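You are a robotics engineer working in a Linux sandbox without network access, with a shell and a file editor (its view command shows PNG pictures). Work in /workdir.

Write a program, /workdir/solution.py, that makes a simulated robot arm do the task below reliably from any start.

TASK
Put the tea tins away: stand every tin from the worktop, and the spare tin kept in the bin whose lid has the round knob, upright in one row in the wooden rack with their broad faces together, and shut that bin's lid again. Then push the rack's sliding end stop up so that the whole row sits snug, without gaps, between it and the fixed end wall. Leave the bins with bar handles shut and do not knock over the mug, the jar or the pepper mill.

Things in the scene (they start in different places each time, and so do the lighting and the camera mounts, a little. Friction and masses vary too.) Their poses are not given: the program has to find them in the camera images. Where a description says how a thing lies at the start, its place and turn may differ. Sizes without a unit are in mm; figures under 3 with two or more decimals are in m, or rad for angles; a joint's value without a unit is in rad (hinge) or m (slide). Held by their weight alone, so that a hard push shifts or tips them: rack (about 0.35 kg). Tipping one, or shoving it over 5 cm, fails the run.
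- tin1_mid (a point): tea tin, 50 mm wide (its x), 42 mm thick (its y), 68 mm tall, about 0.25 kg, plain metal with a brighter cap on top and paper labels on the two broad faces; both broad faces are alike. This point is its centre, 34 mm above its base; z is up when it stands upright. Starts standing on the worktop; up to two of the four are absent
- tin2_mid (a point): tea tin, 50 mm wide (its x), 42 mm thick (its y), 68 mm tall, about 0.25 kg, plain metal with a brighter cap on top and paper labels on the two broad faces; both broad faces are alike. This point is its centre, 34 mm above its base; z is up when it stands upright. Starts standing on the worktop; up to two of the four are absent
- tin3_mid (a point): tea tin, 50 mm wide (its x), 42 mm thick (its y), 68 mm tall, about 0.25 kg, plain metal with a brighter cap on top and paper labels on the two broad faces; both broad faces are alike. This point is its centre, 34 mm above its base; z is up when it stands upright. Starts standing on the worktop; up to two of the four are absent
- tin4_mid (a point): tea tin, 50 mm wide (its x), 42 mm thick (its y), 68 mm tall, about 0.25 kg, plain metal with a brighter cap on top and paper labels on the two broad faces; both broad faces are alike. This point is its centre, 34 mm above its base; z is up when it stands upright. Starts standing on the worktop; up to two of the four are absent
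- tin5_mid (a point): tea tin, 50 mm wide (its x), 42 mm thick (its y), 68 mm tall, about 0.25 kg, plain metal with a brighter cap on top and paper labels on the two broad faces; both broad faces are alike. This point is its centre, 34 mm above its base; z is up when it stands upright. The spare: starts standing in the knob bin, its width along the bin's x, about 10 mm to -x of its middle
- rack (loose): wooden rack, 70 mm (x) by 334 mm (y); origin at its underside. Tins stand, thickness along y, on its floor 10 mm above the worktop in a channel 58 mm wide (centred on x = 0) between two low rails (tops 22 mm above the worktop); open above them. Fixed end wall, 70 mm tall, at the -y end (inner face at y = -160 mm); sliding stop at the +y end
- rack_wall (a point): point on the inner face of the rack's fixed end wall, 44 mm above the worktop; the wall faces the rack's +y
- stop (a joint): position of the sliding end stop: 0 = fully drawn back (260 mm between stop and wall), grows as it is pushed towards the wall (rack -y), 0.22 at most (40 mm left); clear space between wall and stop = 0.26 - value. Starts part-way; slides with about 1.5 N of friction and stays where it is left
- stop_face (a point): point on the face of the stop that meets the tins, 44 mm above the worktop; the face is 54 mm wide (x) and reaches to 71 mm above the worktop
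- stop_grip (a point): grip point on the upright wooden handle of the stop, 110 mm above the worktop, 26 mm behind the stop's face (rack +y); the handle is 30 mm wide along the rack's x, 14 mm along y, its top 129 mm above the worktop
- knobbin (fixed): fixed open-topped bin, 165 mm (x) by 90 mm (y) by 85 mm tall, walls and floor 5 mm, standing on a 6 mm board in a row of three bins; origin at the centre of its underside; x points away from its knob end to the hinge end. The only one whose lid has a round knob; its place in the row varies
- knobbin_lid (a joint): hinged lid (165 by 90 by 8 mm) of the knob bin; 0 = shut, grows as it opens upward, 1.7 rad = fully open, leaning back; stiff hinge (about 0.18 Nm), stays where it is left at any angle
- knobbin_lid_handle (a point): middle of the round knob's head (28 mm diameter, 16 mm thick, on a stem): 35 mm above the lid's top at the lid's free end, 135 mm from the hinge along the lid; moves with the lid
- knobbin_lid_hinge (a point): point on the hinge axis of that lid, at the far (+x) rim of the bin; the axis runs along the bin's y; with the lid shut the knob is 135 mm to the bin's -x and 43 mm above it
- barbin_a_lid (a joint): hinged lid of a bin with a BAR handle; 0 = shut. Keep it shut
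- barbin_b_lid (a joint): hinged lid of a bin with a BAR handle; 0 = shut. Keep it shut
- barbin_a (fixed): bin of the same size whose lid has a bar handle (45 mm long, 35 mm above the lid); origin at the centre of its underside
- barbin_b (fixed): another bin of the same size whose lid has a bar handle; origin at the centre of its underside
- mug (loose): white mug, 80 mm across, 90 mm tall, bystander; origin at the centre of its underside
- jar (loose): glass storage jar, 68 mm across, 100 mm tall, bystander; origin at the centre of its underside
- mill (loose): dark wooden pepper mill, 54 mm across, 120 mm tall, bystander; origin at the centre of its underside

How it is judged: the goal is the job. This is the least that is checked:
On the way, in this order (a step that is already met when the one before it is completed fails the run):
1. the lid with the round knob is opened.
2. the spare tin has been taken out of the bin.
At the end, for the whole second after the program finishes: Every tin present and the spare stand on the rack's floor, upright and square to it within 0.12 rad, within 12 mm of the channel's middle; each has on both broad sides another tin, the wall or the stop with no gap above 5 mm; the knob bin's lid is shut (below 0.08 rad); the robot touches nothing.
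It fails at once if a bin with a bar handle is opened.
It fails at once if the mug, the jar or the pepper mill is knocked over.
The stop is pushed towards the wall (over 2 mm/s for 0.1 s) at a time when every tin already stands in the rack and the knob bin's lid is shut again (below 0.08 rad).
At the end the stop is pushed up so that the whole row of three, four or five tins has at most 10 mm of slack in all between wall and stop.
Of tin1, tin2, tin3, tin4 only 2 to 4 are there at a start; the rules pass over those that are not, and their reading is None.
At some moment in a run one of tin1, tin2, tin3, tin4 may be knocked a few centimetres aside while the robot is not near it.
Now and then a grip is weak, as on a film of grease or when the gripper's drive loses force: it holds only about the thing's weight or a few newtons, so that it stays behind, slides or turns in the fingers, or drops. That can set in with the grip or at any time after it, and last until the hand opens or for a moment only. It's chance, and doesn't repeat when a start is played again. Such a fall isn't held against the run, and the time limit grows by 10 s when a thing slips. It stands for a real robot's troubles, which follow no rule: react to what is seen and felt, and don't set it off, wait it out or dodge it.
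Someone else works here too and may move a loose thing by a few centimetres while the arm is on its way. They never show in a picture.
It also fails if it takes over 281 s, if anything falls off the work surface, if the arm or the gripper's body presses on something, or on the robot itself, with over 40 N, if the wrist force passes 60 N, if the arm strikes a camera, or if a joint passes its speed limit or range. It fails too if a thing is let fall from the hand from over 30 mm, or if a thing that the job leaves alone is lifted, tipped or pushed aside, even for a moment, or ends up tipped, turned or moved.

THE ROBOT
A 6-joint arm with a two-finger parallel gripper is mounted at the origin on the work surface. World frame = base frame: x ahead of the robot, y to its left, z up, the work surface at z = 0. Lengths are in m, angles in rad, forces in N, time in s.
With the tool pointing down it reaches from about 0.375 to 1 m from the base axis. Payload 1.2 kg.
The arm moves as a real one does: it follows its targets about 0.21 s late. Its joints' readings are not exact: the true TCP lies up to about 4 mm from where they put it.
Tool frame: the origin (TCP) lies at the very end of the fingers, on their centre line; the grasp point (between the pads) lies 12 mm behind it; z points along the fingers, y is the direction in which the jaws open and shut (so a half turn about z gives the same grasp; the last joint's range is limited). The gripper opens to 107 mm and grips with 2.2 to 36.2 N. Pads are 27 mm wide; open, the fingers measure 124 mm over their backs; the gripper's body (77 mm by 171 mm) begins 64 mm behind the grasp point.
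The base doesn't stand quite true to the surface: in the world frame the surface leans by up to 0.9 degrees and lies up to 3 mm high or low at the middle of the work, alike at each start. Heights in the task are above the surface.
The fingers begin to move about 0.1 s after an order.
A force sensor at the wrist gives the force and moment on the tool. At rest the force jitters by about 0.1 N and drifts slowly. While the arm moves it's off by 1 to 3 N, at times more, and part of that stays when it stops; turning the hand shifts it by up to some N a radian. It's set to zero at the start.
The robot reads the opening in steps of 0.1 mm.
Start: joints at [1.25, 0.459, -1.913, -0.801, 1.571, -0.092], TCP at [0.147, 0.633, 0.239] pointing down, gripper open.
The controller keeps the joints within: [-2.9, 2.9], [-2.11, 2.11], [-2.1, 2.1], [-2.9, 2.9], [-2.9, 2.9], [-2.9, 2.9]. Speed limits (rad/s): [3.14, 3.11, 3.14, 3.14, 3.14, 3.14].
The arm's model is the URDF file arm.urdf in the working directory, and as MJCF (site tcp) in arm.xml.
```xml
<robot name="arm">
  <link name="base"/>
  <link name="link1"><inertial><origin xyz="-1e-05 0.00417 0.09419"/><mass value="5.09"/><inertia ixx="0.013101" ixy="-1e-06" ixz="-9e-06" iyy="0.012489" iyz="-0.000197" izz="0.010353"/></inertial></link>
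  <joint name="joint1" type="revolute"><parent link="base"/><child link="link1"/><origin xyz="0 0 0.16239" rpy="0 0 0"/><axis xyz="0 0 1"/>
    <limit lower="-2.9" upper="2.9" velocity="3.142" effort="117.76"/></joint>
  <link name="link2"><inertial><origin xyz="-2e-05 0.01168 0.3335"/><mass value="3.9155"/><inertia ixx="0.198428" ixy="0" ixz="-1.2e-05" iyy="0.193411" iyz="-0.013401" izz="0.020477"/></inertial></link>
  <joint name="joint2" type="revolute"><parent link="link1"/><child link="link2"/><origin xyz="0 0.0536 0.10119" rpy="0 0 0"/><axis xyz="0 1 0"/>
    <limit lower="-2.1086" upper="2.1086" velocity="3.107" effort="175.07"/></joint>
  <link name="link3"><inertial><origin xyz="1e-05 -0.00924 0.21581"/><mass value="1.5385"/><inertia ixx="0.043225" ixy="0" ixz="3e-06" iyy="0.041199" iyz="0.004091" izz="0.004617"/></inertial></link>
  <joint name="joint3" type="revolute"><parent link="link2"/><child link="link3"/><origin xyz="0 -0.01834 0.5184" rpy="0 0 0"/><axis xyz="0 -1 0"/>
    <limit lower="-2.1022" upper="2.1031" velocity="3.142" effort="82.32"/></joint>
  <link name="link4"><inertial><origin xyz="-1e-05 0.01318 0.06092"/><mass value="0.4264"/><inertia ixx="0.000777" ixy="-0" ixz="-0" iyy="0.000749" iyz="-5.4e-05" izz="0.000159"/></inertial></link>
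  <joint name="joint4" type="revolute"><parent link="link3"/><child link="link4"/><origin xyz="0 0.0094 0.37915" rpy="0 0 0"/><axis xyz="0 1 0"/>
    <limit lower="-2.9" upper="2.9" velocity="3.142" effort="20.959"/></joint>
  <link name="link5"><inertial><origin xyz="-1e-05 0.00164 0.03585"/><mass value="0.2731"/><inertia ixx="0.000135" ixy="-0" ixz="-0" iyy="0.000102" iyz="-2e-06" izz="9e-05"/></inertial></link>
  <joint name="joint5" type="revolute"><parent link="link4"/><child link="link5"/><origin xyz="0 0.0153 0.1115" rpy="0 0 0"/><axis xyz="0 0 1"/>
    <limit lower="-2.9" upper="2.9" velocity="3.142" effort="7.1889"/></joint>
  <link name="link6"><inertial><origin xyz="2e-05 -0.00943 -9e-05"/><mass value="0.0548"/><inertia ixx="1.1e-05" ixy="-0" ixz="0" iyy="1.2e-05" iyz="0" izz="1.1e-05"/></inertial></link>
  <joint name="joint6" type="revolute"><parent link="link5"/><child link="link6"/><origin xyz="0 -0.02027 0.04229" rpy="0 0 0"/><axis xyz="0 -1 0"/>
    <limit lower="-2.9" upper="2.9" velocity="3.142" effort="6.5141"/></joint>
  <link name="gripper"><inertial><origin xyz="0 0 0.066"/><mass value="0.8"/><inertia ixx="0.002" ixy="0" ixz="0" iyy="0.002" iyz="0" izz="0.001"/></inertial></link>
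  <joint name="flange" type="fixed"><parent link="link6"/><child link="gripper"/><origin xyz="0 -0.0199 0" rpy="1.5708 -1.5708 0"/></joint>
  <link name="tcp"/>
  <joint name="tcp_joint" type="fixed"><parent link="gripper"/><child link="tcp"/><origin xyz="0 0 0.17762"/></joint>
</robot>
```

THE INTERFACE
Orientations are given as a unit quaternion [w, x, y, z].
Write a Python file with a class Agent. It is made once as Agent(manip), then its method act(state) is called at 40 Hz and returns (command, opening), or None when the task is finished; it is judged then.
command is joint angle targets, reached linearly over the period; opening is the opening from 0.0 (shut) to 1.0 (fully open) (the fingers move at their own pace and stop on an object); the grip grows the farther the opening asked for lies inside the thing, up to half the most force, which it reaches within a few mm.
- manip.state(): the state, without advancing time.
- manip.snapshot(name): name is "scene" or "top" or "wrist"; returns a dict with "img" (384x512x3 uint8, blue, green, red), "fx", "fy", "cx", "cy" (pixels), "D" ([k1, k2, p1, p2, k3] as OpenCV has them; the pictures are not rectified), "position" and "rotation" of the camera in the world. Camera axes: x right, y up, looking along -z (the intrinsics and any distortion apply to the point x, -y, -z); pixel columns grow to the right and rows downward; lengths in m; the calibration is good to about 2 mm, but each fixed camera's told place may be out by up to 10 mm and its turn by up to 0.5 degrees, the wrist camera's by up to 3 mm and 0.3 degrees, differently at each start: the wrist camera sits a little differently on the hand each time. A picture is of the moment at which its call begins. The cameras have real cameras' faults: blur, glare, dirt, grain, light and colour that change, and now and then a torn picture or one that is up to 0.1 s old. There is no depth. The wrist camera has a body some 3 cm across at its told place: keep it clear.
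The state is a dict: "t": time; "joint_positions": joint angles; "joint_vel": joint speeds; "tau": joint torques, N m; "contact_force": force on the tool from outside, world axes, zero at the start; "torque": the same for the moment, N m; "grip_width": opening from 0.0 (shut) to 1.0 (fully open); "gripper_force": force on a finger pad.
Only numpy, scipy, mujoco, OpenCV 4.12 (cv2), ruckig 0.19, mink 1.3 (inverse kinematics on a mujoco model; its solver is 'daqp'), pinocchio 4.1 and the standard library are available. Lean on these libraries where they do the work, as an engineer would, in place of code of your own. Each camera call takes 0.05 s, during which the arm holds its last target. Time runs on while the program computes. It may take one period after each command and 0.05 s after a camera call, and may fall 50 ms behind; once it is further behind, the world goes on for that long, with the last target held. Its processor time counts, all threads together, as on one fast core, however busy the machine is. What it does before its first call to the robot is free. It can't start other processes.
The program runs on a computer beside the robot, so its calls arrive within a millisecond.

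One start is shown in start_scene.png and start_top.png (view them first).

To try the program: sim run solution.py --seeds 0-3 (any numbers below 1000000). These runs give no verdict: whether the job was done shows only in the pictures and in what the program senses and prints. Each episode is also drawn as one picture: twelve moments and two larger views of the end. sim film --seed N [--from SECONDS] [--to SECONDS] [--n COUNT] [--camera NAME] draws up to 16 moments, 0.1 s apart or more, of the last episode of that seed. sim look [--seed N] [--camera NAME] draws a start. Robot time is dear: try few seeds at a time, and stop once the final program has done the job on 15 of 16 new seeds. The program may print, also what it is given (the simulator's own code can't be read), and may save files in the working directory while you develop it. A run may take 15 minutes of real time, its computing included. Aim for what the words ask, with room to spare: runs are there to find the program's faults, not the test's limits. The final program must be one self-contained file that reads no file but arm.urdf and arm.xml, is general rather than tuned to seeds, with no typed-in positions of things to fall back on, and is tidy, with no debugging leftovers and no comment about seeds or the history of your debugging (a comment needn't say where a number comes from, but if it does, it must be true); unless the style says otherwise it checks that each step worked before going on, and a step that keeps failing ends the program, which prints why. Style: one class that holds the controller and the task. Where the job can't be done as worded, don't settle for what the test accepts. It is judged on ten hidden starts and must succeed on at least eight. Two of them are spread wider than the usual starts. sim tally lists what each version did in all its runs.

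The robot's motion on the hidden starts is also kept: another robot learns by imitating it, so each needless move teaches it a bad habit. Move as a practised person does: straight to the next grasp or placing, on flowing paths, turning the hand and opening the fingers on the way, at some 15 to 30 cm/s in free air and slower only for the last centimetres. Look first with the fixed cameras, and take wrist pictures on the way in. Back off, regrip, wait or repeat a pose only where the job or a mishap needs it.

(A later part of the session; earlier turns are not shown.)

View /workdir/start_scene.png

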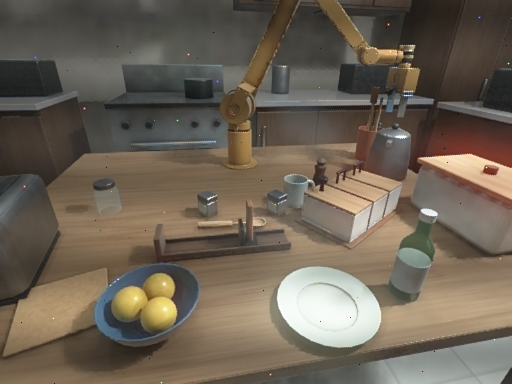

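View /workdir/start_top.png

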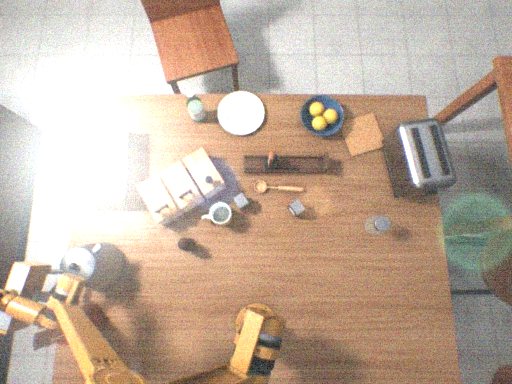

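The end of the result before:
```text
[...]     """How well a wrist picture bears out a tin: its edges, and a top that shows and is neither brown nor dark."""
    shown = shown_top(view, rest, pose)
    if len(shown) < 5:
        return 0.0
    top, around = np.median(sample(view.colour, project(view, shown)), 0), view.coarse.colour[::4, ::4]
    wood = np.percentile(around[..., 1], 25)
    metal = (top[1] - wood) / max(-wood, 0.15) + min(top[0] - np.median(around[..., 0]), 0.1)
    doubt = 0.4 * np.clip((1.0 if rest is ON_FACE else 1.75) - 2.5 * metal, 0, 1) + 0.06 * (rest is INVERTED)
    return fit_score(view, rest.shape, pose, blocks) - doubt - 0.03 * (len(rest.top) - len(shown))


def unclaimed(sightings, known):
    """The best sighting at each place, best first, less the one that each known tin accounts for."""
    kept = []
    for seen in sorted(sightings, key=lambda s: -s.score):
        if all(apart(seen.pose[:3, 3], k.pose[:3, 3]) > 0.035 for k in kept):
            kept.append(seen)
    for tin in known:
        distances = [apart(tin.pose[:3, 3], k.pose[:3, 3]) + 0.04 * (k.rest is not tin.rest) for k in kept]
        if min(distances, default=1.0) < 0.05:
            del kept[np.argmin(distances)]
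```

```bash
cd /workdir && sed -n 535,960p solution.py
```

```bash
cd /workdir && sed -n 1145,1560p solution.py
```

```text
PUSH_OFFSET = 0.019       # from the TCP to the middle of the stop's handle when the fingers touch it
PLACING_GAP = 0.007       # kept from the neighbour while a tin goes down into the rack


def hand_frame(pose):
    return frame(pose[:3], (*pose[4:], 0)) @ frame(rotvec=(0, 0, pose[3])) @ np.diag([1.0, -1, -1, 1])


def hand_pose(T, near_yaw):
    """The inverse of hand_frame."""
    swing = Rotation.align_vectors([T[:3, 2]], [(0, 0, -1)])[0].as_rotvec()
    yaw = yaw_of(frame(rotvec=-swing) @ T)
    return np.r_[T[:3, 3], near_yaw + wrap(yaw - near_yaw), swing[:2]]


def backed(pose, distance):
    """A hand pose drawn back along the fingers."""
    return pose - np.r_[distance * hand_frame(pose)[:3, 2], 0, 0, 0]


def clearance(pose, gap, points):
    """Least distance from the fingers, the gripper's body and the camera to any of the points."""
    fingers = box((-PAD_HALF, PAD_HALF), (-gap / 2 - FINGER, gap / 2 + FINGER), (-BODY_ABOVE, 0))
    local = apply(np.linalg.inv(hand_frame(pose)), points)
    return min(np.linalg.norm(np.maximum(np.maximum(b[0] - local, local - b[1]), 0), axis=1).min()
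               for b in (fingers, BODY, CAMERA))


def hand_blocks(tool, gap):
    """The parts of the hand that hide things from the wrist camera."""
    parts = [box((-0.06, 0.009), (-0.1, 0.1), (-0.085, -BODY_ABOVE))]
    for s in (-1, 1):
        parts += [box((-0.016, 0.016), sorted((s * (gap / 2 - 0.001), s * (gap / 2 + 0.011))), (-0.08, 0.002)),
                  box((-0.02, 0.018), sorted((s * (gap / 2 - 0.001), s * (gap / 2 + 0.05))), (-0.08, -0.068))]
    return [(tool, b) for b in parts]


def progress(t, duration):
    """Share of a stroke done after t: steady speed between two smooth ramps."""
    ramp = min(RAMP, duration / 2)

    def run_up(t):
        u = np.clip(t / ramp, 0, 1)
        return ramp * (u ** 3 - u ** 4 / 2) + np.maximum(t - ramp, 0)
    return (run_up(t) - run_up(t - duration + ramp)) / (duration - ramp)


def stroke_time(change, speed):
    steady = max(np.linalg.norm(change[:3]) / speed, np.abs(change[3:]).max() / TURN_RATE)
    return steady + min(RAMP, 0.2 + steady)


class Agent:
    """The controller and the task. The task is a generator that act() advances at every control step."""

    def __init__(self, manip):
        self.manip = manip
        self.model = mujoco.MjModel.from_xml_path('arm.xml')
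        self.data = mujoco.MjData(self.model)
        # Within these ranges the wrist stays folded inward; near full reach the hand leans instead.
        self.model.jnt_range[2:] = [(-2.07, -0.25), (0.5, 2.86), (-2.86, -0.3), (-2.86, 2.86)]
        self.arm = mink.Configuration(self.model)
        self.reach_task = mink.FrameTask('tcp', 'site', position_cost=1.0, orientation_cost=0.03)
        self.limits = [mink.ConfigurationLimit(self.model)]
        self.rectifiers = {}
        self.camera_shift = {name: np.zeros(3) for name in ('top', 'scene', 'wrist')}

        self.state, self.now = None, 0.0
        self.joints, self.fold = None, None
        self.origin, self.strokes = None, []
        self.gap = self.next_gap = FULL_GAP
        self.clear_above = 0.0    # the fingers take up next_gap once the TCP is above this height
        self.gripped = None       # width of what the fingers should be holding
        self.held = None          # pose of the held tin in the tool frame
        self.as_gripped = None    # the same when it was gripped, or last seen to have slid

        self.bins = self.bin = self.votes = self.lid_plan = self.rack = self.first_top_view = None
        self.stop_y, self.lid_angle, self.lid_doubt = 0.0, 0.0, 0.0
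        self.bystanders = []
        self.tins = []            # still to be put away
        self.row = []             # put away: poses in the rack's frame, from the wall on
        self.broken_at = None     # first place in the row where the last picture missed its tin
        self.task = self.put_tins_away()

    def act(self, state):
        self.state = state
        self.now += np.clip(state['t'] - self.now, PERIOD, 0.1) if self.time_left() else state['t'] - self.now
        try:
            if self.gripped and self.width() < self.gripped - 0.005:
                self.gripped = None
                self.task.throw(InterruptedError('it slipped from the fingers'))
            else:
                deadline = time.process_time() + 0.014
                while next(self.task) is BUSY and time.process_time() < deadline:
                    pass
        except StopIteration:
            return None
        except RuntimeError as why:
            print(f'Giving up: {why}.')
            return None
        if self.tool()[2, 3] > self.clear_above:
            self.gap, self.clear_above = self.next_gap, 0.0
        return self.joint_targets(), float(np.clip(self.gap / FULL_GAP, 0, 1))

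    # ---- the task

    def put_tins_away(self):
        yield from self.calibrate_wrist_camera()
        yield from self.survey()
        yield from self.swing_lid(shut=False)
        self.tins.append(new_tin(self.bin @ frame(SPARE)))
        yield from self.fill_rack(until=lambda: not any(self.in_bin(tin.pose[:3, 3]) for tin in self.tins))
        yield from self.swing_lid(shut=True)
        for _ in range(4):
            yield from self.fill_rack(until=lambda: not self.tins)
            if (yield from self.push_stop()):
                print(f'Done: {len(self.row)} tins stand snug in the rack and the lid is shut.')
                return
        raise RuntimeError('the row will not close up')

    def fill_rack(self, until):
        """Bring tins into the row one by one, from wherever they stand or end up on the way."""
        for _ in range(16):
            for tin in [t for t in self.tins if t.lost]:
                yield from self.recover(tin)
            for tin in sorted(self.tins, key=lambda t: self.in_rack_frame(t.pose)[1, 3]):
                if tin.rest is UPRIGHT and self.join_row(tin.pose):
                    self.forget(tin)
            if until():
                return
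            if self.row_end() + TIN[1] + 0.016 > STOP_BACK_Y and self.row_gaps().max() > 0.007:
                self.break_up_row(self.row_gaps().argmax())
                continue
            yield from self.make_room()
            tin = self.next_tin()
            try:
                if not (yield from self.pick(tin)):
                    tin.lost = True
                elif tin.rest is not UPRIGHT or tin.grip.crosswise:
                    yield from self.set_down(tin)
                else:
                    yield from self.place(tin)
            except InterruptedError:
                print(f'A tin slipped from the fingers at {self.now:.1f} s.')
                self.halt()
                self.let_go(tin, tin.grip.width + 0.02)
                tin.lost = not self.in_bin(tin.pose[:3, 3])
        raise RuntimeError('the tins keep failing to go into the rack')

    def forget(self, tin):
        self.tins = [t for t in self.tins if t is not tin]

    # ---- the controller: the hand's path is a sum of overlapping strokes

    def tool(self, joints=None):
        self.data.qpos[:] = self.state['joint_positions'] if joints is None else joints
        mujoco.mj_kinematics(self.model, self.data)
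        T = frame(self.data.site_xpos[0])
        T[:3, :3] = self.data.site_xmat[0].reshape(3, 3)
        return T

    def width(self):
        return self.state['grip_width'] * FULL_GAP

    def solve(self, pose, joints, steps):
        self.arm.update(joints)
        self.reach_task.set_target(mink.SE3.from_matrix(hand_frame(pose)))
        for _ in range(steps):
            velocity = mink.solve_ik(self.arm, [self.reach_task], 1.0, 'daqp', damping=1e-6, limits=self.limits)
            self.arm.integrate_inplace(velocity, 1.0)
        return self.arm.q.copy()

    def solve_afresh(self, pose):
        bearing = np.arctan2(pose[1], pose[0]) - 0.1
        guess = [bearing, 0.9, -1.3, 2.5, -np.pi / 2, np.clip(bearing - pose[3] - np.pi, -2.8, 2.8)]
        return self.solve(pose, np.array(guess), 10)

    def reachable(self, pose):
        """Whether the arm can take the pose exactly, with its wrist well above the worktop."""
        error = np.abs(self.tool(self.solve_afresh(pose)) - hand_frame(pose))
        return error[:3, :3].max() < 0.01 and error[:3, 3].max() < 0.001 and self.data.body('link4').xpos[2] > 0.19

    def joint_targets(self):
        if self.origin is None:
            self.joints = self.state['joint_positions'] if self.joints is None else self.joints
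            return self.joints
        self.origin = self.origin + sum(s.path(1.0) for s in self.strokes if s.start + s.duration <= self.now)
        self.strokes = [s for s in self.strokes if s.start + s.duration > self.now]
        self.joints = self.solve(self.pose_at(self.now), self.joints, 2)
        if self.fold and self.now < self.fold.start + self.fold.duration:
            return self.joints + self.fold.path(progress(self.now - self.fold.start, self.fold.duration))
        self.fold = None
        return self.joints

    def pose_at(self, t):
        return self.origin + sum(s.path(progress(min(t - s.start, s.duration), s.duration)) for s in self.strokes)

    def goal(self):
        return self.pose_at(np.inf)

    def time_left(self):
        return max([0.0] + [s.start + s.duration - self.now for s in self.strokes + [self.fold] if s])

    def add_stroke(self, path, duration, delay=0.0):
        self.strokes.append(Record(path=path, duration=duration, start=self.now + max(delay, 0.0)))

    def shift(self, change, speed, overlap=np.inf):
        """Add a straight stroke, beginning `overlap` before the planned motion ends (at once by default)."""
        self.add_stroke(lambda u: change * u, stroke_time(change, speed), self.time_left() - overlap)

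    def move(self, pose, speed, overlap=np.inf):
        self.shift(pose - self.goal(), speed, overlap)

    def halt(self):
        """Drop the planned motion."""
        self.origin, self.strokes = self.pose_at(self.now), []

    def pause(self, duration):
        end = self.now + duration
        while self.now < end:
            yield

    def arrive(self, settle=LAG):
        yield from self.pause(self.time_left() + settle)

    def press(self, direction, limit, settle=LAG):
        """Finish the planned motion, unless the force along `direction` grows by `limit`; True if it does."""
        end = self.now + self.time_left() + settle
        free = self.state['contact_force'] @ direction
        while self.now < end:
            yield
            force = self.state['contact_force'] @ direction
            if force - free > limit:
                self.halt()
                self.origin[:3] = self.tool()[:3, 3]
                return True
        return False

    def fold_wrist(self, pose):
        """Swing to a first pose while folding the wrist inward, which the near side of the worktop needs."""
        start = self.joints
        self.origin, self.joints = pose, self.solve_afresh(pose)
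        offset, arch = start - self.joints, np.array([0, -0.2, 0, 0, 0, 0])
        self.fold = Record(start=self.now, duration=4.2, path=lambda u: offset * (1 - u) + arch * np.sin(np.pi * u))

    def travel(self, pose, below=0.0, lowest=0.085):
        """Rise, cross and sink to a pose in one arch, over all that stands on the way."""
        start = self.goal()
        across = (pose - start) * (1 - UP)
        shares = np.linspace(0, 1, 41)
        track = start[:2] + shares[:, None] * across[:2]
        needed = np.full(len(shares), lowest)
        for centre, radius, top in self.skyline(below):
            near = apart(track, centre) < radius + 0.05
            needed[near] = np.maximum(needed[near], top + 0.014)
        needed[-1] = min(needed[-1], pose[2])
        peak = max(needed.max(), start[2], pose[2])
        up, down = UP * (peak - start[2]), UP * (pose[2] - peak)
        t_up, t_across, t_down = stroke_time(up, CLIMB), stroke_time(across, CRUISE), stroke_time(down, CLIMB)
        t = np.linspace(0, t_across, 60)
        done = progress(t, t_across)
        under_way = done * max(np.linalg.norm(across[:2]), 0.05 * np.abs(across[3:]).max()) > 0.001
        floor = np.where(under_way, np.interp(done, shares, needed), 0) - 0.003
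        wait = max(self.time_left() - RAMP, 0.0)
        early = np.linspace(0, RAMP, 10)
        planned = [self.pose_at(self.now + wait + e)[2] for e in early]
        delays = np.arange(0, t_up + t_across, 0.05)
        cross = next((d for d in delays
                      if (np.interp(t + d, early, planned) + up[2] * progress(t + d, t_up) >= floor).all()), t_up)
        sink = next((d for d in delays
                     if d >= t_across - t_down and (peak + down[2] * progress(t - d, t_down) >= floor).all()), t_across)
        for change, duration, delay in ((up, t_up, 0), (across, t_across, cross), (down, t_down, cross + sink)):
            if np.abs(change).max() > 1e-4:
                self.add_stroke(lambda u, change=change: change * u, duration, wait + delay)

    def skyline(self, below):
        """What the fingertips, with a load hanging `below` them, must pass over: (centre, radius, height)."""
        things = [(b.pose[:3, 3], b.radius + 0.03, b.height) for b in self.bystanders]
        things += [(tin.pose[:3, 3], 0.06, tin.pose[2, 3] + TIN[2]) for tin in self.tins]
        things += [(apply(self.rack, (0, y, 0)), 0.05, RACK_FLOOR + TIN[2]) for y in np.linspace(-0.16, 0.16, 7)]
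        things += [(apply(self.rack, (0, self.stop_y + HANDLE_BEHIND, 0)), 0.02, HANDLE_TOP)]
        things += [(self.bins[:3, 3], 0.22, 0.142)]
        if self.lid_angle > 0.1:
            edge = apply(self.lid_frame(self.lid_angle), [(-0.165, y, 0) for y in (-0.035, 0, 0.035)])
            knob = apply(self.lid_frame(self.lid_angle), KNOB)
            things += [(p, 0.015, p[2]) for p in edge] + [(p, 0.06, p[2] - BODY_ABOVE - below) for p in edge]
            things += [(knob, 0.0, knob[2] + 0.014)]
        return [(centre, radius, top + below) for centre, radius, top in things]

    def obstacles(self, but):
        """Points on everything known to stand about, but one tin."""
        handles = np.array([HINGE + KNOB + (0, y + k * BIN_PITCH, 0.008)
                            for k in (-1, 0, 1) for y in np.linspace(-0.027, 0.027, 5)])
        points = [apply(self.rack, self.rack_model().points), apply(self.bins, BINS_SHAPE.points),
                  apply(self.bins, handles)]
        points += [apply(b.pose, b.points) for b in self.bystanders]
        points += [apply(tin.pose, tin.rest.outline.points * (1.08, 1.08, 1)) for tin in self.tins if tin is not but]
        points = np.vstack(points)
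        return np.vstack([points, points * (1, 1, 0.6)])

    def set_gap(self, gap):
        self.gap = self.next_gap = gap

    def grip(self, width):
        """Close on a thing of the given width; True if that is what the fingers found."""
        self.set_gap(width - 0.010)
        yield from self.pause(0.2)
        for _ in range(40):
            before = self.width()
            yield from self.pause(0.04)
            if abs(self.width() - before) < 3e-4:
                break
        if -0.003 < self.width() - width < 0.005:
            self.gripped = width
        return self.gripped is not None

    def release(self, gap):
        self.gripped = None
        self.set_gap(gap)
        yield from self.pause(0.24)

    def home_in(self, observe, aim):
        """Take wrist pictures on the way in and steer by them, until two in a row agree close to the goal."""
        while self.time_left() > 1.15 or self.time_left() > 0.7 and apart(self.tool()[:3, 3], self.goal()) > 0.07:
            yield
        seen = misses = 0
        for _ in range(16):
            found = yield from observe(self.look('wrist'))
            seen, misses = (seen + 1, 0) if found else (0, misses + (self.time_left() == 0))
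            if misses >= 3:
                break
            if found:
                change = aim() - self.goal()
                small = np.linalg.norm(change[:2]) < 0.0025 and (np.abs(change[2:]) < (0.008, 0.05, 0.05, 0.05)).all()
                aside = np.cross((self.goal() - self.pose_at(self.now))[:3], hand_frame(self.goal())[:3, 2])
                if not small:
                    self.shift(change, 0.15)
                elif seen >= 2 and self.time_left() < RAMP and np.linalg.norm(aside) < 0.005:
                    return True
            yield from self.pause(np.clip(self.time_left() - RAMP - 0.05, 0.05, 0.15))
        return False

    # ---- looking about

    def look(self, name, count=1):
        state = self.manip.state()
        shots = [self.manip.snapshot(name) for _ in range(count)]
        shot, tool = shots[0], self.tool(state['joint_positions'])
        K = np.array([[shot['fx'], 0, shot['cx']], [0, shot['fy'], shot['cy']], [0, 0, 1]])
        if name not in self.rectifiers:
            self.rectifiers[name] = cv2.initUndistortRectifyMap(
                K, np.array(shot['D'], float), None, K, shot['img'].shape[1::-1], cv2.CV_16SC2)
        picture = np.median([s['img'] for s in shots], 0).astype(np.uint8) if count > 1 else shot['img']
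        picture = cv2.remap(picture, *self.rectifiers[name], cv2.INTER_LINEAR, borderMode=cv2.BORDER_REPLICATE)
        R = Rotation.from_quat(shot['rotation'], scalar_first=True).as_matrix() * (1, -1, -1)
        if name != 'wrist':
            return make_view(picture, K, R, shot['position'] + self.camera_shift[name])
        view = make_view(picture, K, R, shot['position'] + tool[:3, :3] @ self.camera_shift[name],
                         hand_blocks(tool, state['grip_width'] * FULL_GAP))
        view.tool, view.coarse = tool, halved(view)
        return view

    def calibrate_wrist_camera(self):
        """Find where the camera sits on the hand, from where it sees the fingers."""
        fingers, found = finger_shape(self.width()), []
        shifts = np.array(list(itertools.product(np.arange(-0.005, 0.0051, 0.0008), repeat=3)))
        for _ in range(3):
            view = self.look('wrist')
            view.blocks.clear()
            T, _ = best_match([view], fingers, [view.tool], shifts)
            T = refine(view, fingers, T, (0.003, 0.003, 0.003, 0, 0, 0), widths=(1.2, 1.0, 0.8))
            found.append((np.linalg.inv(view.tool) @ T)[:3, 3])
            yield
        self.camera_shift['wrist'] = -np.median(found, 0)

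    def survey(self):
        """First look, with the fixed cameras. The arm sets off as soon as the knob is found."""
        views = [self.look(name, 3) for name in ('top', 'scene')]
        seen = yield from find_fixture(views, BINS_SHAPE, BINS_AREA, np.arange(-0.5, 1.3, 0.05), 'bins')
        self.bins = mean_pose(seen)
        self.votes = sum(knob_votes(view, T) for view, T in zip(views, seen))
        self.choose_bin()
        self.fold_wrist(self.knob_pose(0.0) + 0.10 * UP)
        seen = yield from find_fixture(views, RACK_SHAPE, RACK_AREA, np.arange(-0.6, 0.61, 0.05), 'rack')
        self.rack = mean_pose(seen)
        ys = np.arange(-0.12, STOP_BACK_Y + 0.004, 0.002)
        scores = sum(match(view, STOP_SHAPE, [T], ys[:, None] * T[:3, 1])[0] for view, T in zip(views, seen))
        self.stop_y = ys[scores.argmax()]
        for name, view, T in zip(('top', 'scene'), views, seen):
            self.camera_shift[name] = self.rack[:3, 3] - T[:3, 3]
            view.eye = view.eye + self.camera_shift[name]
        self.first_top_view = views[0]
        self.bystanders, self.tins = yield from find_loose_things(views, self.rack, self.bins, [UPRIGHT])
        if len(self.tins) < 2:
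            raise RuntimeError('fewer than two tins can be found on the worktop')

    # ---- the lid

    def choose_bin(self):
        self.bin = self.bins @ frame((0, (self.votes.argmax() - 1) * BIN_PITCH, 0))

    def lid_frame(self, angle):
        return self.bin @ frame(HINGE, (0, angle, 0))

    def knob_pose(self, angle, lean=None):
        """Hand pose that holds the knob, jaws along the hinge so that the knob can turn between the pads."""
        if lean is None:
            widest, full_lean = self.lid_limits()
            lean = full_lean * angle / widest
        centred = np.r_[apply(self.lid_frame(angle), KNOB), yaw_of(self.bin) - np.pi, -lean * self.bin[:2, 1]]
        return backed(centred, -0.017)

    def lid_limits(self):
        """Widest opening, and the hand's lean there, that the arm reaches with the fingers clear of the lid."""
        if self.lid_plan is None:
            for lean in np.arange(0.2, 0.58, 0.04):
                self.lid_plan = min(1.67, 2.04 - lean), lean
                if self.reachable(backed(self.knob_pose(*self.lid_plan), 0.02)):
                    break
        return self.lid_plan

    def see_bins(self, view):
        poses = [self.bins @ frame(rotvec=(0, 0, a)) for a in np.arange(-2, 3) * 0.02]
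        T, _ = best_match([view.coarse], BINS_SHAPE, poses, square_grid(0.024, 0.002))
        yield BUSY
        T = refine(view, BINS_SHAPE, T, (0.005, 0.005, 0, 0, 0, 0.03))
```

```text
            unusual = tin.grip.slide != 0 or tin.grip.margin < 0.008 or tin.grip.depth < 0.02
            return (apart(tin.pose[:3, 3], self.goal()) + 2 * tight + 1.5 * tin.grip.crosswise + 0.5 * unusual
                    + (tin.score < 0.66) - self.just_found(tin))
        return min(self.tins, key=cost)

    def pick(self, tin):
        """Take a tin; True if it is held."""
        def gate():
            self.choose_grip(tin)
            self.next_gap = tin.grip.width + 2 * tin.grip.margin
            return backed(self.grasp_pose(tin, tin.grip), tin.grip.depth + 0.014 + 0.008 * self.in_bin(tin.pose[:3, 3]))

        tin.seen, tin.grip = False, None
        if tin.rest is UPRIGHT and tilt_of(tin.pose) < 0.05:
            if np.linalg.norm((gate() - self.goal())[:3]) > 0.06:
                self.travel(gate() + 0.05 * UP)
            self.move(gate(), SINK, RAMP)
            see = self.see_spare if self.in_bin(tin.pose[:3, 3]) else self.see_tins
            if not (yield from self.home_in(lambda view: see(view, tin), gate)):
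                return False
        elif self.just_found(tin):
            self.travel(gate(), lowest=0.17)
        else:
            return False          # a fallen tin is only taken straight after a look at it
        self.move(self.grasp_pose(tin, tin.grip), SINK, RAMP)
        blocked = yield from self.press(UP[:3], 5.0, 0.05)
        if self.row:
            yield from self.see_stop(self.look('scene'))      # while the hand is away from it
        if blocked or not (yield from self.grip(tin.grip.width)):
            yield from self.release(self.gap if blocked else self.width() + 0.012)
            self.move(backed(self.goal(), 0.04), CLIMB)
            return False
        self.held = np.linalg.inv(self.tool()) @ tin.pose
        self.held[1, 3] -= apply(self.held, (0, 0, tin.rest.size[2] - 0.01))[1]     # the jaws have centred it
        if tin.rest is UPRIGHT and self.held[0, 1] > 0:                              # both broad faces are alike
            self.held = self.held @ frame(rotvec=(0, 0, np.pi))
        self.as_gripped = self.held
        self.forget(tin)
        return True

    def let_go(self, tin, gap):
        """Open the hand on a tin whose resting place then has to be looked for."""
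        x, y, _ = apply(self.tool() @ self.held, (0, 0, tin.rest.size[2] / 2))
        tin.pose = standing(x, y, yaw_of(self.tool() @ self.held), self.support((x, y, 0)))
        tin.lost, self.held, self.gripped = True, None, None
        self.set_gap(gap)
        self.tins.append(tin)

    # ---- mishaps

    def recover(self, tin):
        """Find a lost tin: near where it was last, or else with the fixed cameras."""
        others = [t for t in self.tins if not t.lost]
        found = yield from self.search_near(tin.pose[:3, 3], others)
        if found is None:
            self.travel(np.r_[self.bins[:2, 3] * 0.9, 0.28, yaw_of(self.bins) - np.pi, 0, 0])
            yield from self.arrive()
            views = [self.look(name, 3) for name in ('top', 'scene')]
            rests = [UPRIGHT, ON_FACE, ON_SIDE]
            self.bystanders, tins = yield from find_loose_things(views, self.rack, self.bins, rests)
            for candidate in tins:
                if found is None and all(apart(t.pose[:3, 3], candidate.pose[:3, 3]) > 0.05 for t in others):
                    found = yield from self.search_near(candidate.pose[:3, 3], others)
        if found is not None:
            tin.pose, tin.rest, tin.lost, tin.found_at = found.pose, found.rest, False, self.now
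        elif self.lid_angle > 0.3:        # the spare is nowhere outside, so look in its bin again
            tin.pose, tin.rest, tin.lost = self.bin @ frame(SPARE), UPRIGHT, False
        elif tin.score > 0.72:
            raise RuntimeError('a tin is lost and cannot be found')
        else:
            self.forget(tin)      # only ever a doubtful sighting

    def just_found(self, tin):
        return self.now - tin.found_at < 1.0

    def search_near(self, centre, others):
        """Look down on a place from close by for a tin that stands, lies or leans there."""
        yaw = min(self.goal()[3], np.arctan2(centre[1], centre[0]) - 0.5)
        for back, height in ((0.0, 0.125), (0.06, 0.19)):
            x, y = centre[:2] - back * np.array([np.cos(yaw), np.sin(yaw)])
            pose = np.array([x, y, self.support(centre) + height, yaw, 0, 0])
            if self.lid_angle > 0.3 and apart(centre, self.bin[:3, 3]) < 0.28:       # stay above the open lid
                pose[2] = 0.275
            if apart(pose, self.goal()) < 0.02:
                self.move(self.goal() + max(pose[2] - self.goal()[2], 0) * UP, CLIMB, RAMP)
            else:
                self.travel(pose)
            yield from self.arrive(0.3)
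            view, sightings, found = self.look('wrist'), [], []
            for rest in (UPRIGHT, ON_FACE, ON_SIDE, INVERTED):
                if rest is INVERTED or not found or found[0].score < 0.72:
                    sightings += yield from self.spot_tins(view, centre, rest, 3 if back == 0 else 5)
                    found = unclaimed(sightings, others)
            if found and found[0].score < 0.72:
                for f in found[:3]:
                    yield from fit_leaning(view, f)
            best = max(found, key=lambda f: f.score, default=None)
            if best and best.score > (0.62 if back == 0 else 0.5):
                return best
        return None

    def free_spots(self):
        """Places within easy reach where the first top view showed bare worktop and nothing stands now."""
        view, points = self.first_top_view, self.obstacles(None)
        busy = cv2.dilate(cv2.blur(np.linalg.norm(view.edges, axis=-1), (3, 3)), np.ones((21, 21)))
        spots = np.array([(r * np.cos(a), r * np.sin(a), 0) for r in np.arange(0.40, 0.57, 0.02)
                          for a in np.arange(-0.75, -0.05, 0.05)])
        room = np.array([apart(points, spot).min() for spot in spots])
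        cost = sample(busy, project(view, spots)) - 3 * np.minimum(room, 0.12) + 0.3 * apart(spots, self.goal())
        return [spots[k] for k in np.argsort(cost) if room[k] > 0.06][:25]

    def plan_set_down(self, tin):
        """Hand pose that puts the held tin on a free spot: as it is if upright, else turned nearly onto its base."""
        points, size = self.obstacles(None), tin.rest.size
        low_parts = np.array([corner for b in (BODY, CAMERA) for corner in itertools.product(*b.T)])
        for turn in [0.0] if tin.rest is UPRIGHT else [1.37, 1.2]:
            height = (size[1] * np.sin(turn) + size[2] * np.cos(turn)) / 2
            tipped = frame(rotvec=(turn, 0, 0)) @ frame((0, 0, -size[2] / 2)) @ np.linalg.inv(self.held)
            for x, y, _ in self.free_spots():
                poses = [hand_pose(standing(x, y, yaw, height) @ tipped, np.arctan2(y, x) - 0.1 - np.pi)
                         for yaw in np.arange(12) * np.pi / 6]
                for pose in sorted(poses, key=lambda p: np.linalg.norm((p - self.goal())[3:])):
                    if (apply(hand_frame(pose), low_parts)[:, 2].min() > 0.03
                            and clearance(pose, tin.grip.width + 0.03, points) > 0.012
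                            and self.reachable(pose) and self.reachable(pose + 0.1 * UP)):
                        return pose
                    yield BUSY
        raise RuntimeError('there is no room to stand a tin up')

    def set_down(self, tin):
        """Put the held tin on a free spot, to be taken from there in the usual way."""
        self.shift(0.06 * UP, CLIMB)
        pose = yield from self.plan_set_down(tin)
        self.travel(pose + 0.06 * UP, 0.06, 0.17)
        self.move(pose + 0.015 * UP, SINK, RAMP)
        self.move(pose - 0.01 * UP, CREEP, RAMP)
        yield from self.pause(self.time_left() - 1.3)
        yield from self.press(UP[:3], 3.5)
        self.let_go(tin, tin.grip.width + 0.03)
        yield from self.pause(0.5)
        self.move(backed(self.goal(), 0.05), CLIMB)
        self.shift(0.03 * UP, CLIMB, 0.2)

    # ---- the rack

    def rack_model(self):
        return assembly([(RACK_SHAPE, frame()), (STOP_SHAPE, frame((0, self.stop_y, 0))),
                         *((TIN_SHAPE, T) for T in self.row)])

    def in_rack_frame(self, pose):
        return np.linalg.inv(self.rack) @ pose

    def row_end(self):
        if not self.row:
            return WALL_Y
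        return self.row[-1][1, 3] + TIN[1] / 2 + TIN[0] / 2 * max(abs(self.row[-1][1, 0]) - 0.04, 0)

    def row_gaps(self):
        return np.diff([WALL_Y - TIN[1] / 2] + [T[1, 3] for T in self.row]) - TIN[1]

    def close_up_row(self, gap):
        """Note that the row has been pushed together."""
        first = WALL_Y + TIN[1] / 2
        self.row = [frame((T[0, 3], first + k * (TIN[1] + gap), RACK_FLOOR)) for k, T in enumerate(self.row)]

    def join_row(self, pose):
        """Count a tin to the row if it stands square in the channel, next in line."""
        T = self.in_rack_frame(pose)
        gap = T[1, 3] - TIN[1] / 2 - self.row_end()
        if abs(T[0, 3]) > 0.007 or not -0.005 < gap < 0.007 or abs(wrap(yaw_of(T), np.pi)) > 0.08 or tilt_of(T) > 0.08:
            return False
        self.row.append(frame((*T[:2, 3], RACK_FLOOR)))
        return True

    def rack_blocks(self):
        """What stands in the rack and may hide things."""
        return ([(self.rack @ frame((0, self.stop_y, 0)), b) for b in STOP_SHAPE.boxes]
                + [(self.rack @ T, TIN_SHAPE.boxes[0] + [[-0.002], [0.002]]) for T in self.row])

    def see_held(self, view):
        """Update how the tin sits in the fingers, where it may have slid or turned."""
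        before = view.tool @ self.as_gripped
        _, _, (weights,) = outline(view, TIN_SHAPE, before[None], self.rack_blocks() + [(self.rack, WALL)])
        shown = weights > 0       # every pose is judged on the same edges, so that none wins by hiding some
        model = wires([], TIN_SHAPE.points[shown], TIN_SHAPE.tangents[shown], TIN_SHAPE.weights[shown])
        T = refine(view, model, before, (0.0007, 0.0007, 0.0007, 0.008, 0.01, 0.005))
        poses = [before @ about((0, 0, 0.058), (a, b, 0)) for a in np.arange(-5, 6) * 0.05 for b in (-0.07, 0, 0.07)]
        shifts = np.array([(x, 0, z) for x in (-0.002, 0, 0.002) for z in np.arange(-0.012, 0.021, 0.0015)])
        moved, _ = best_match([view.coarse], model, poses, shifts @ view.tool[:3, :3].T)
        yield BUSY
        moved = refine(view, model, moved, (0.0007, 0.001, 0.002, 0.03, 0.03, 0.005))
        as_was, as_moved = (fit_score(view, model, pose) for pose in (T, moved))
        if as_moved > max(as_was + 0.15, 0.5):
            self.held = self.as_gripped = np.linalg.inv(view.tool) @ moved
        elif as_was > 0.35:
            self.held = np.linalg.inv(view.tool) @ T

    def fit_rack(self, view):
        """The rack's pose in a wrist picture, by its silhouette and the edges of it and all that it holds."""
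        T, model, blocks = self.rack, self.rack_model(), self.rack_blocks()
        pivot = apply(np.linalg.inv(T), view.eye) * (0, 1, 0)
        search = (0.024, 0.002) if self.time_left() else (0.048, 0.003)       # wider once the hand has come to rest
        for level, turn, reach, step in ((view.coarse, 0.025, *search), (view, 0.008, 0.002, 0.0005)):
            turns, shifts = np.arange(-2, 3) * turn, square_grid(reach, step)
            poses = [T @ about(pivot, (0, 0, a)) for a in turns]
            scores = match(level, RACK_SILHOUETTE, poses, shifts, blocks) + 0.7 * match(level, model, poses, shifts)
            scores -= np.abs(turns)[:, None] + 4 * np.linalg.norm(shifts, axis=1)
            k, m = np.unravel_index(scores.argmax(), scores.shape)
            T = frame(shifts[m]) @ poses[k]
            yield BUSY
        along = (np.linalg.inv(T) @ self.rack)[1, 3]
        if abs(along) < 0.004 and project(view, apply(T, (0, WALL_Y - 0.025, WALL[1, 2])))[1] < 6:
            T = T @ frame((0, along, 0))      # with the wall out of the picture, little shows the place lengthwise
        return T if scores[k, m] > 0.35 else None

    def see_rack(self, view):
        """Update the rack and the row; False, with nothing changed, if the picture does not bear them out."""
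        if self.held is not None:
            yield from self.see_held(view)
            view.blocks.append((view.tool @ self.held, TIN_SHAPE.boxes[0] + [[-0.004], [0.004]]))
        self.broken_at = None
        rack = yield from self.fit_rack(view)
        if rack is None:
            return False
        row = []
        for k, T in enumerate(self.row):
            last = k == len(self.row) - 1
            first = (row[-1][1, 3] + TIN[1] if row else WALL_Y + TIN[1] / 2) - 0.004
            if len(shown_top(view, UPRIGHT, rack @ T)) >= (6 if last else 9) or first > T[1, 3]:
                # It may have slid; but a tin with a neighbour behind it is not sought as far as that one.
                reach = max(T[1, 3] + 0.008, first + 0.039 if last else min(first, T[1, 3]) + 0.026)
                T = self.see_racked_tin(view, rack, row, np.arange(first, max(reach, first + 0.012), 0.001))
                if T is None:
                    self.broken_at = k
                    return False
            row.append(T)
            yield BUSY
        self.rack, self.row = rack, row
        self.stop_y = max(self.stop_y, self.row_end())
        return True

    def see_racked_tin(self, view, rack, row, ys):
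        """In the rack's frame, the tin that stands in the channel at one of the places ys, if there is one."""
        blocks = [(rack, WALL)] + [(rack @ T, TIN_SHAPE.boxes[0] + [[-0.002], [0.002]]) for T in row]
        best, found = 0.0, None
        for part in np.array_split(ys, max(len(ys) // 13, 1)):
            poses = [rack @ frame((0, part.mean(), RACK_FLOOR), (0, 0, a)) for a in (-0.14, -0.07, 0, 0.07, 0.14)]
            shifts = np.array([(x, y, 0) for x in np.arange(-0.005, 0.006, 0.001) for y in part - part.mean()])
            T, _ = best_match([view.coarse], TIN_SHAPE, poses, shifts @ rack[:3, :3].T, blocks)
            T = refine(view, TIN_SHAPE, T, (0.002, 0.002, 0, 0, 0, 0.04), blocks)
            score = tin_score(view, UPRIGHT, T, blocks)
            if score > max(best, 0.45 if part[0] == ys[0] else 0.6):
                best, found = score, np.linalg.inv(rack) @ T
            if best > 0.66:
                break
        return found

    def break_up_row(self, first):
        """Take the tins from a knocked one onward off the row, to be found and put back."""
        print(f'The row was found disturbed at {self.now:.1f} s.')
        for T in self.row[first:]:
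            self.tins.append(new_tin(self.rack @ T))
            self.tins[-1].lost = True
        self.row = self.row[:first]

    def find_rack_again(self):
        """After the rack has been moved: look for it about its old place with the fixed cameras."""
        views, model, fits = [self.look(name) for name in ('top', 'scene')], self.rack_model(), []
        for turn in np.arange(-10, 11) * 0.03:
            fits.append(best_match(views, model, [self.rack @ frame(rotvec=(0, 0, turn))], square_grid(0.07, 0.005)))
            yield BUSY
        self.rack, score = max(fits, key=lambda fit: fit[1])
        if score < 0.2:
            raise RuntimeError('the rack cannot be found')

    def room_to_spare(self):
        return self.stop_y - self.row_end() - TIN[1]

    def place_pose(self, height, gap=None):
        """Hand pose that holds the tin upright over the next place in the row, by default clear of both ends."""
        gap = min(PLACING_GAP, self.room_to_spare() / 2) if gap is None else gap
        slot = frame((0, self.row_end() + TIN[1] / 2 + gap, RACK_FLOOR + height))
        pose = hand_pose(self.rack @ slot @ np.linalg.inv(self.held), -np.pi / 2)
        if np.linalg.norm(pose[:2]) > 0.66:       # the hand may have to lean: keep the tin's base over its place
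            pose[:3] += ((hand_frame(pose) - self.tool(self.solve_afresh(pose))) @ self.held)[:3, 3]
        return pose

    def place(self, tin):
        """Stand the held tin at the end of the row and check that it stands there."""
        def gate():
            return self.place_pose(TIN[2] + 0.014)

        for _ in range(4):
            self.travel(gate() + 0.033 * UP, self.held[2, 3] + 0.006)
            self.move(gate(), SINK, RAMP)
            seen = yield from self.home_in(self.see_rack, gate)
            if self.broken_at is not None:
                self.break_up_row(self.broken_at)
                break
            elif not seen:
                yield from self.find_rack_again()
            elif self.room_to_spare() < 0.008:
                break
            elif (yield from self.lower_into_rack()):
                yield from self.leave_in_rack(tin)
                return
            elif self.held_height() > 0.03:       # something stands in the way
                self.break_up_row(-1)
                break
        yield from self.set_down(tin)

    def leave_in_rack(self, tin):
        ys = self.in_rack_frame(self.tool() @ self.held)[1, 3] + np.arange(-0.006, 0.0065, 0.001)
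        self.let_go(tin, TIN[0] + 0.018)
        yield from self.pause(0.24)
        view = self.look('wrist')
        self.clear_above = self.rack[2, 3] + RACK_FLOOR + TIN[2] + 0.004
        self.shift(0.04 * UP, CLIMB)
        T = self.see_racked_tin(view, self.rack, self.row, ys)
        if T is not None and self.join_row(self.rack @ T):
            self.forget(tin)

    def lower_into_rack(self):
        """Down beside the row, then slowly up to it and onto the floor; False if the tin lands on something else."""
        self.move(self.place_pose(0.017), SINK, RAMP)
        if self.row_end() - WALL_Y - len(self.row) * (TIN[1] + 0.001) > 0.008:
            # A knocked tin has left a gap: slide it back with the one in the hand.
            if (yield from self.press(UP[:3], 3.5, 0.0)):
                return False
            self.close_up_row(0.001)
            self.move(self.place_pose(0.017, 0.0), 0.05)
            yield from self.press(self.rack[:3, 1], 12.0, 0.0)
        beside = self.place_pose(0.017, 0.0005) - self.goal()
        self.shift(-0.022 * UP, CREEP, RAMP)
        self.shift(beside, CREEP, self.strokes[-1].duration)
        yield from self.press(UP[:3], 3.5, 0.1)

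        if self.held_height() > 0.005:
            yield from self.see_held(self.look('wrist'))
        return self.held_height() < 0.007

    def held_height(self):
        return self.in_rack_frame(self.tool() @ self.held)[2, 3] - RACK_FLOOR

    # ---- the stop

    def pusher_pose(self, stop_y, side, height=0.098):
        """Shut fingers touching the stop's handle, from the wall's side (-1) or from behind (+1)."""
        y = stop_y + HANDLE_BEHIND + side * PUSH_OFFSET
        return np.r_[apply(self.rack, (0, y, height)), yaw_of(self.rack) - np.pi / 2, 0, 0]

    def make_room(self):
        """If the next tin would not fit, slide the stop back far enough for all that are left."""
        for _ in range(3):
            if self.room_to_spare() > 0.012:
                return
            target = min(self.row_end() + len(self.tins) * (TIN[1] + 0.0015) + 0.018, STOP_BACK_Y - 0.002)
            self.next_gap = 0.0
            start = self.pusher_pose(self.stop_y - 0.012, -1)
            if apart(start, self.goal()) < 0.1 and abs(start[3] - self.goal()[3]) < 0.2:
                self.move(np.r_[self.goal()[:2], start[2:]], CLIMB, RAMP)
            else:
                self.travel(start)
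            self.move(self.pusher_pose(target, -1), 0.08, 0.15)
            yield from self.press(-self.rack[:3, 1], 9.0, 0.15)
            self.stop_y = self.in_rack_frame(self.tool())[1, 3] - HANDLE_BEHIND + PUSH_OFFSET
            self.shift(np.r_[-0.008 * self.rack[:3, 1], 0, 0, 0], SINK)
        raise RuntimeError('the stop will not slide back')

    def push_stop(self):
        """Push the stop up against the row; True if the row is then seen to be snug."""
        def gate():
            return self.pusher_pose(self.stop_y + 0.016, 1, HANDLE_TOP + 0.012)

        snug = WALL_Y + len(self.row) * TIN[1]
        self.next_gap = 0.0
        self.travel(gate() + 0.01 * UP)
        self.move(gate(), SINK, RAMP)
        if not (yield from self.home_in(self.see_rack, gate)):
            if self.broken_at is None:
                yield from self.find_rack_again()
            else:
                self.break_up_row(self.broken_at)
            return False
        self.move(self.pusher_pose(self.stop_y + 0.016, 1), 0.065, 0.3)
        if not (yield from self.press(UP[:3], 5.0, -0.2)):
            self.move(self.pusher_pose(min(self.row_end() + 0.005, self.stop_y), 1), 0.07, 0.2)
            self.move(self.pusher_pose(snug - 0.004, 1), 0.02, RAMP)
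            yield from self.press(self.rack[:3, 1], 12.0)
            self.stop_y = snug
            self.close_up_row(0.0)
        self.shift(np.r_[0.012 * self.rack[:3, 1], 0, 0, 0], SINK)
        self.shift(0.05 * UP, CLIMB, 0.2)
        yield from self.arrive(0.1)
        yield from self.see_stop(self.look('scene', 3))
        return self.stop_y - snug < 0.005

    def see_stop(self, view):
        """Check where the stop stands in the rack, in a picture from the scene camera, which sees it from the side."""
        model = self.rack_model()
        poses = [self.rack @ frame(rotvec=(0, 0, a)) for a in (-0.02, 0, 0.02)]
        T, _ = best_match([view], model, poses, square_grid(0.02, 0.002))
        yield BUSY
        T = refine(view, model, T, (0.003, 0.003, 0, 0, 0, 0.02))
        ys = np.arange(self.row_end() - 0.002, STOP_BACK_Y + 0.01, 0.001)
        scores = match(view, STOP_SHAPE, [T @ frame((0, self.stop_y, 0))], (ys - self.stop_y)[:, None] * T[:3, 1])[0]
        if scores.max() > max(scores[np.abs(ys - self.stop_y) < 0.0025].max(initial=0) + 0.1, 0.3):
            self.stop_y = ys[scores.argmax()]
```

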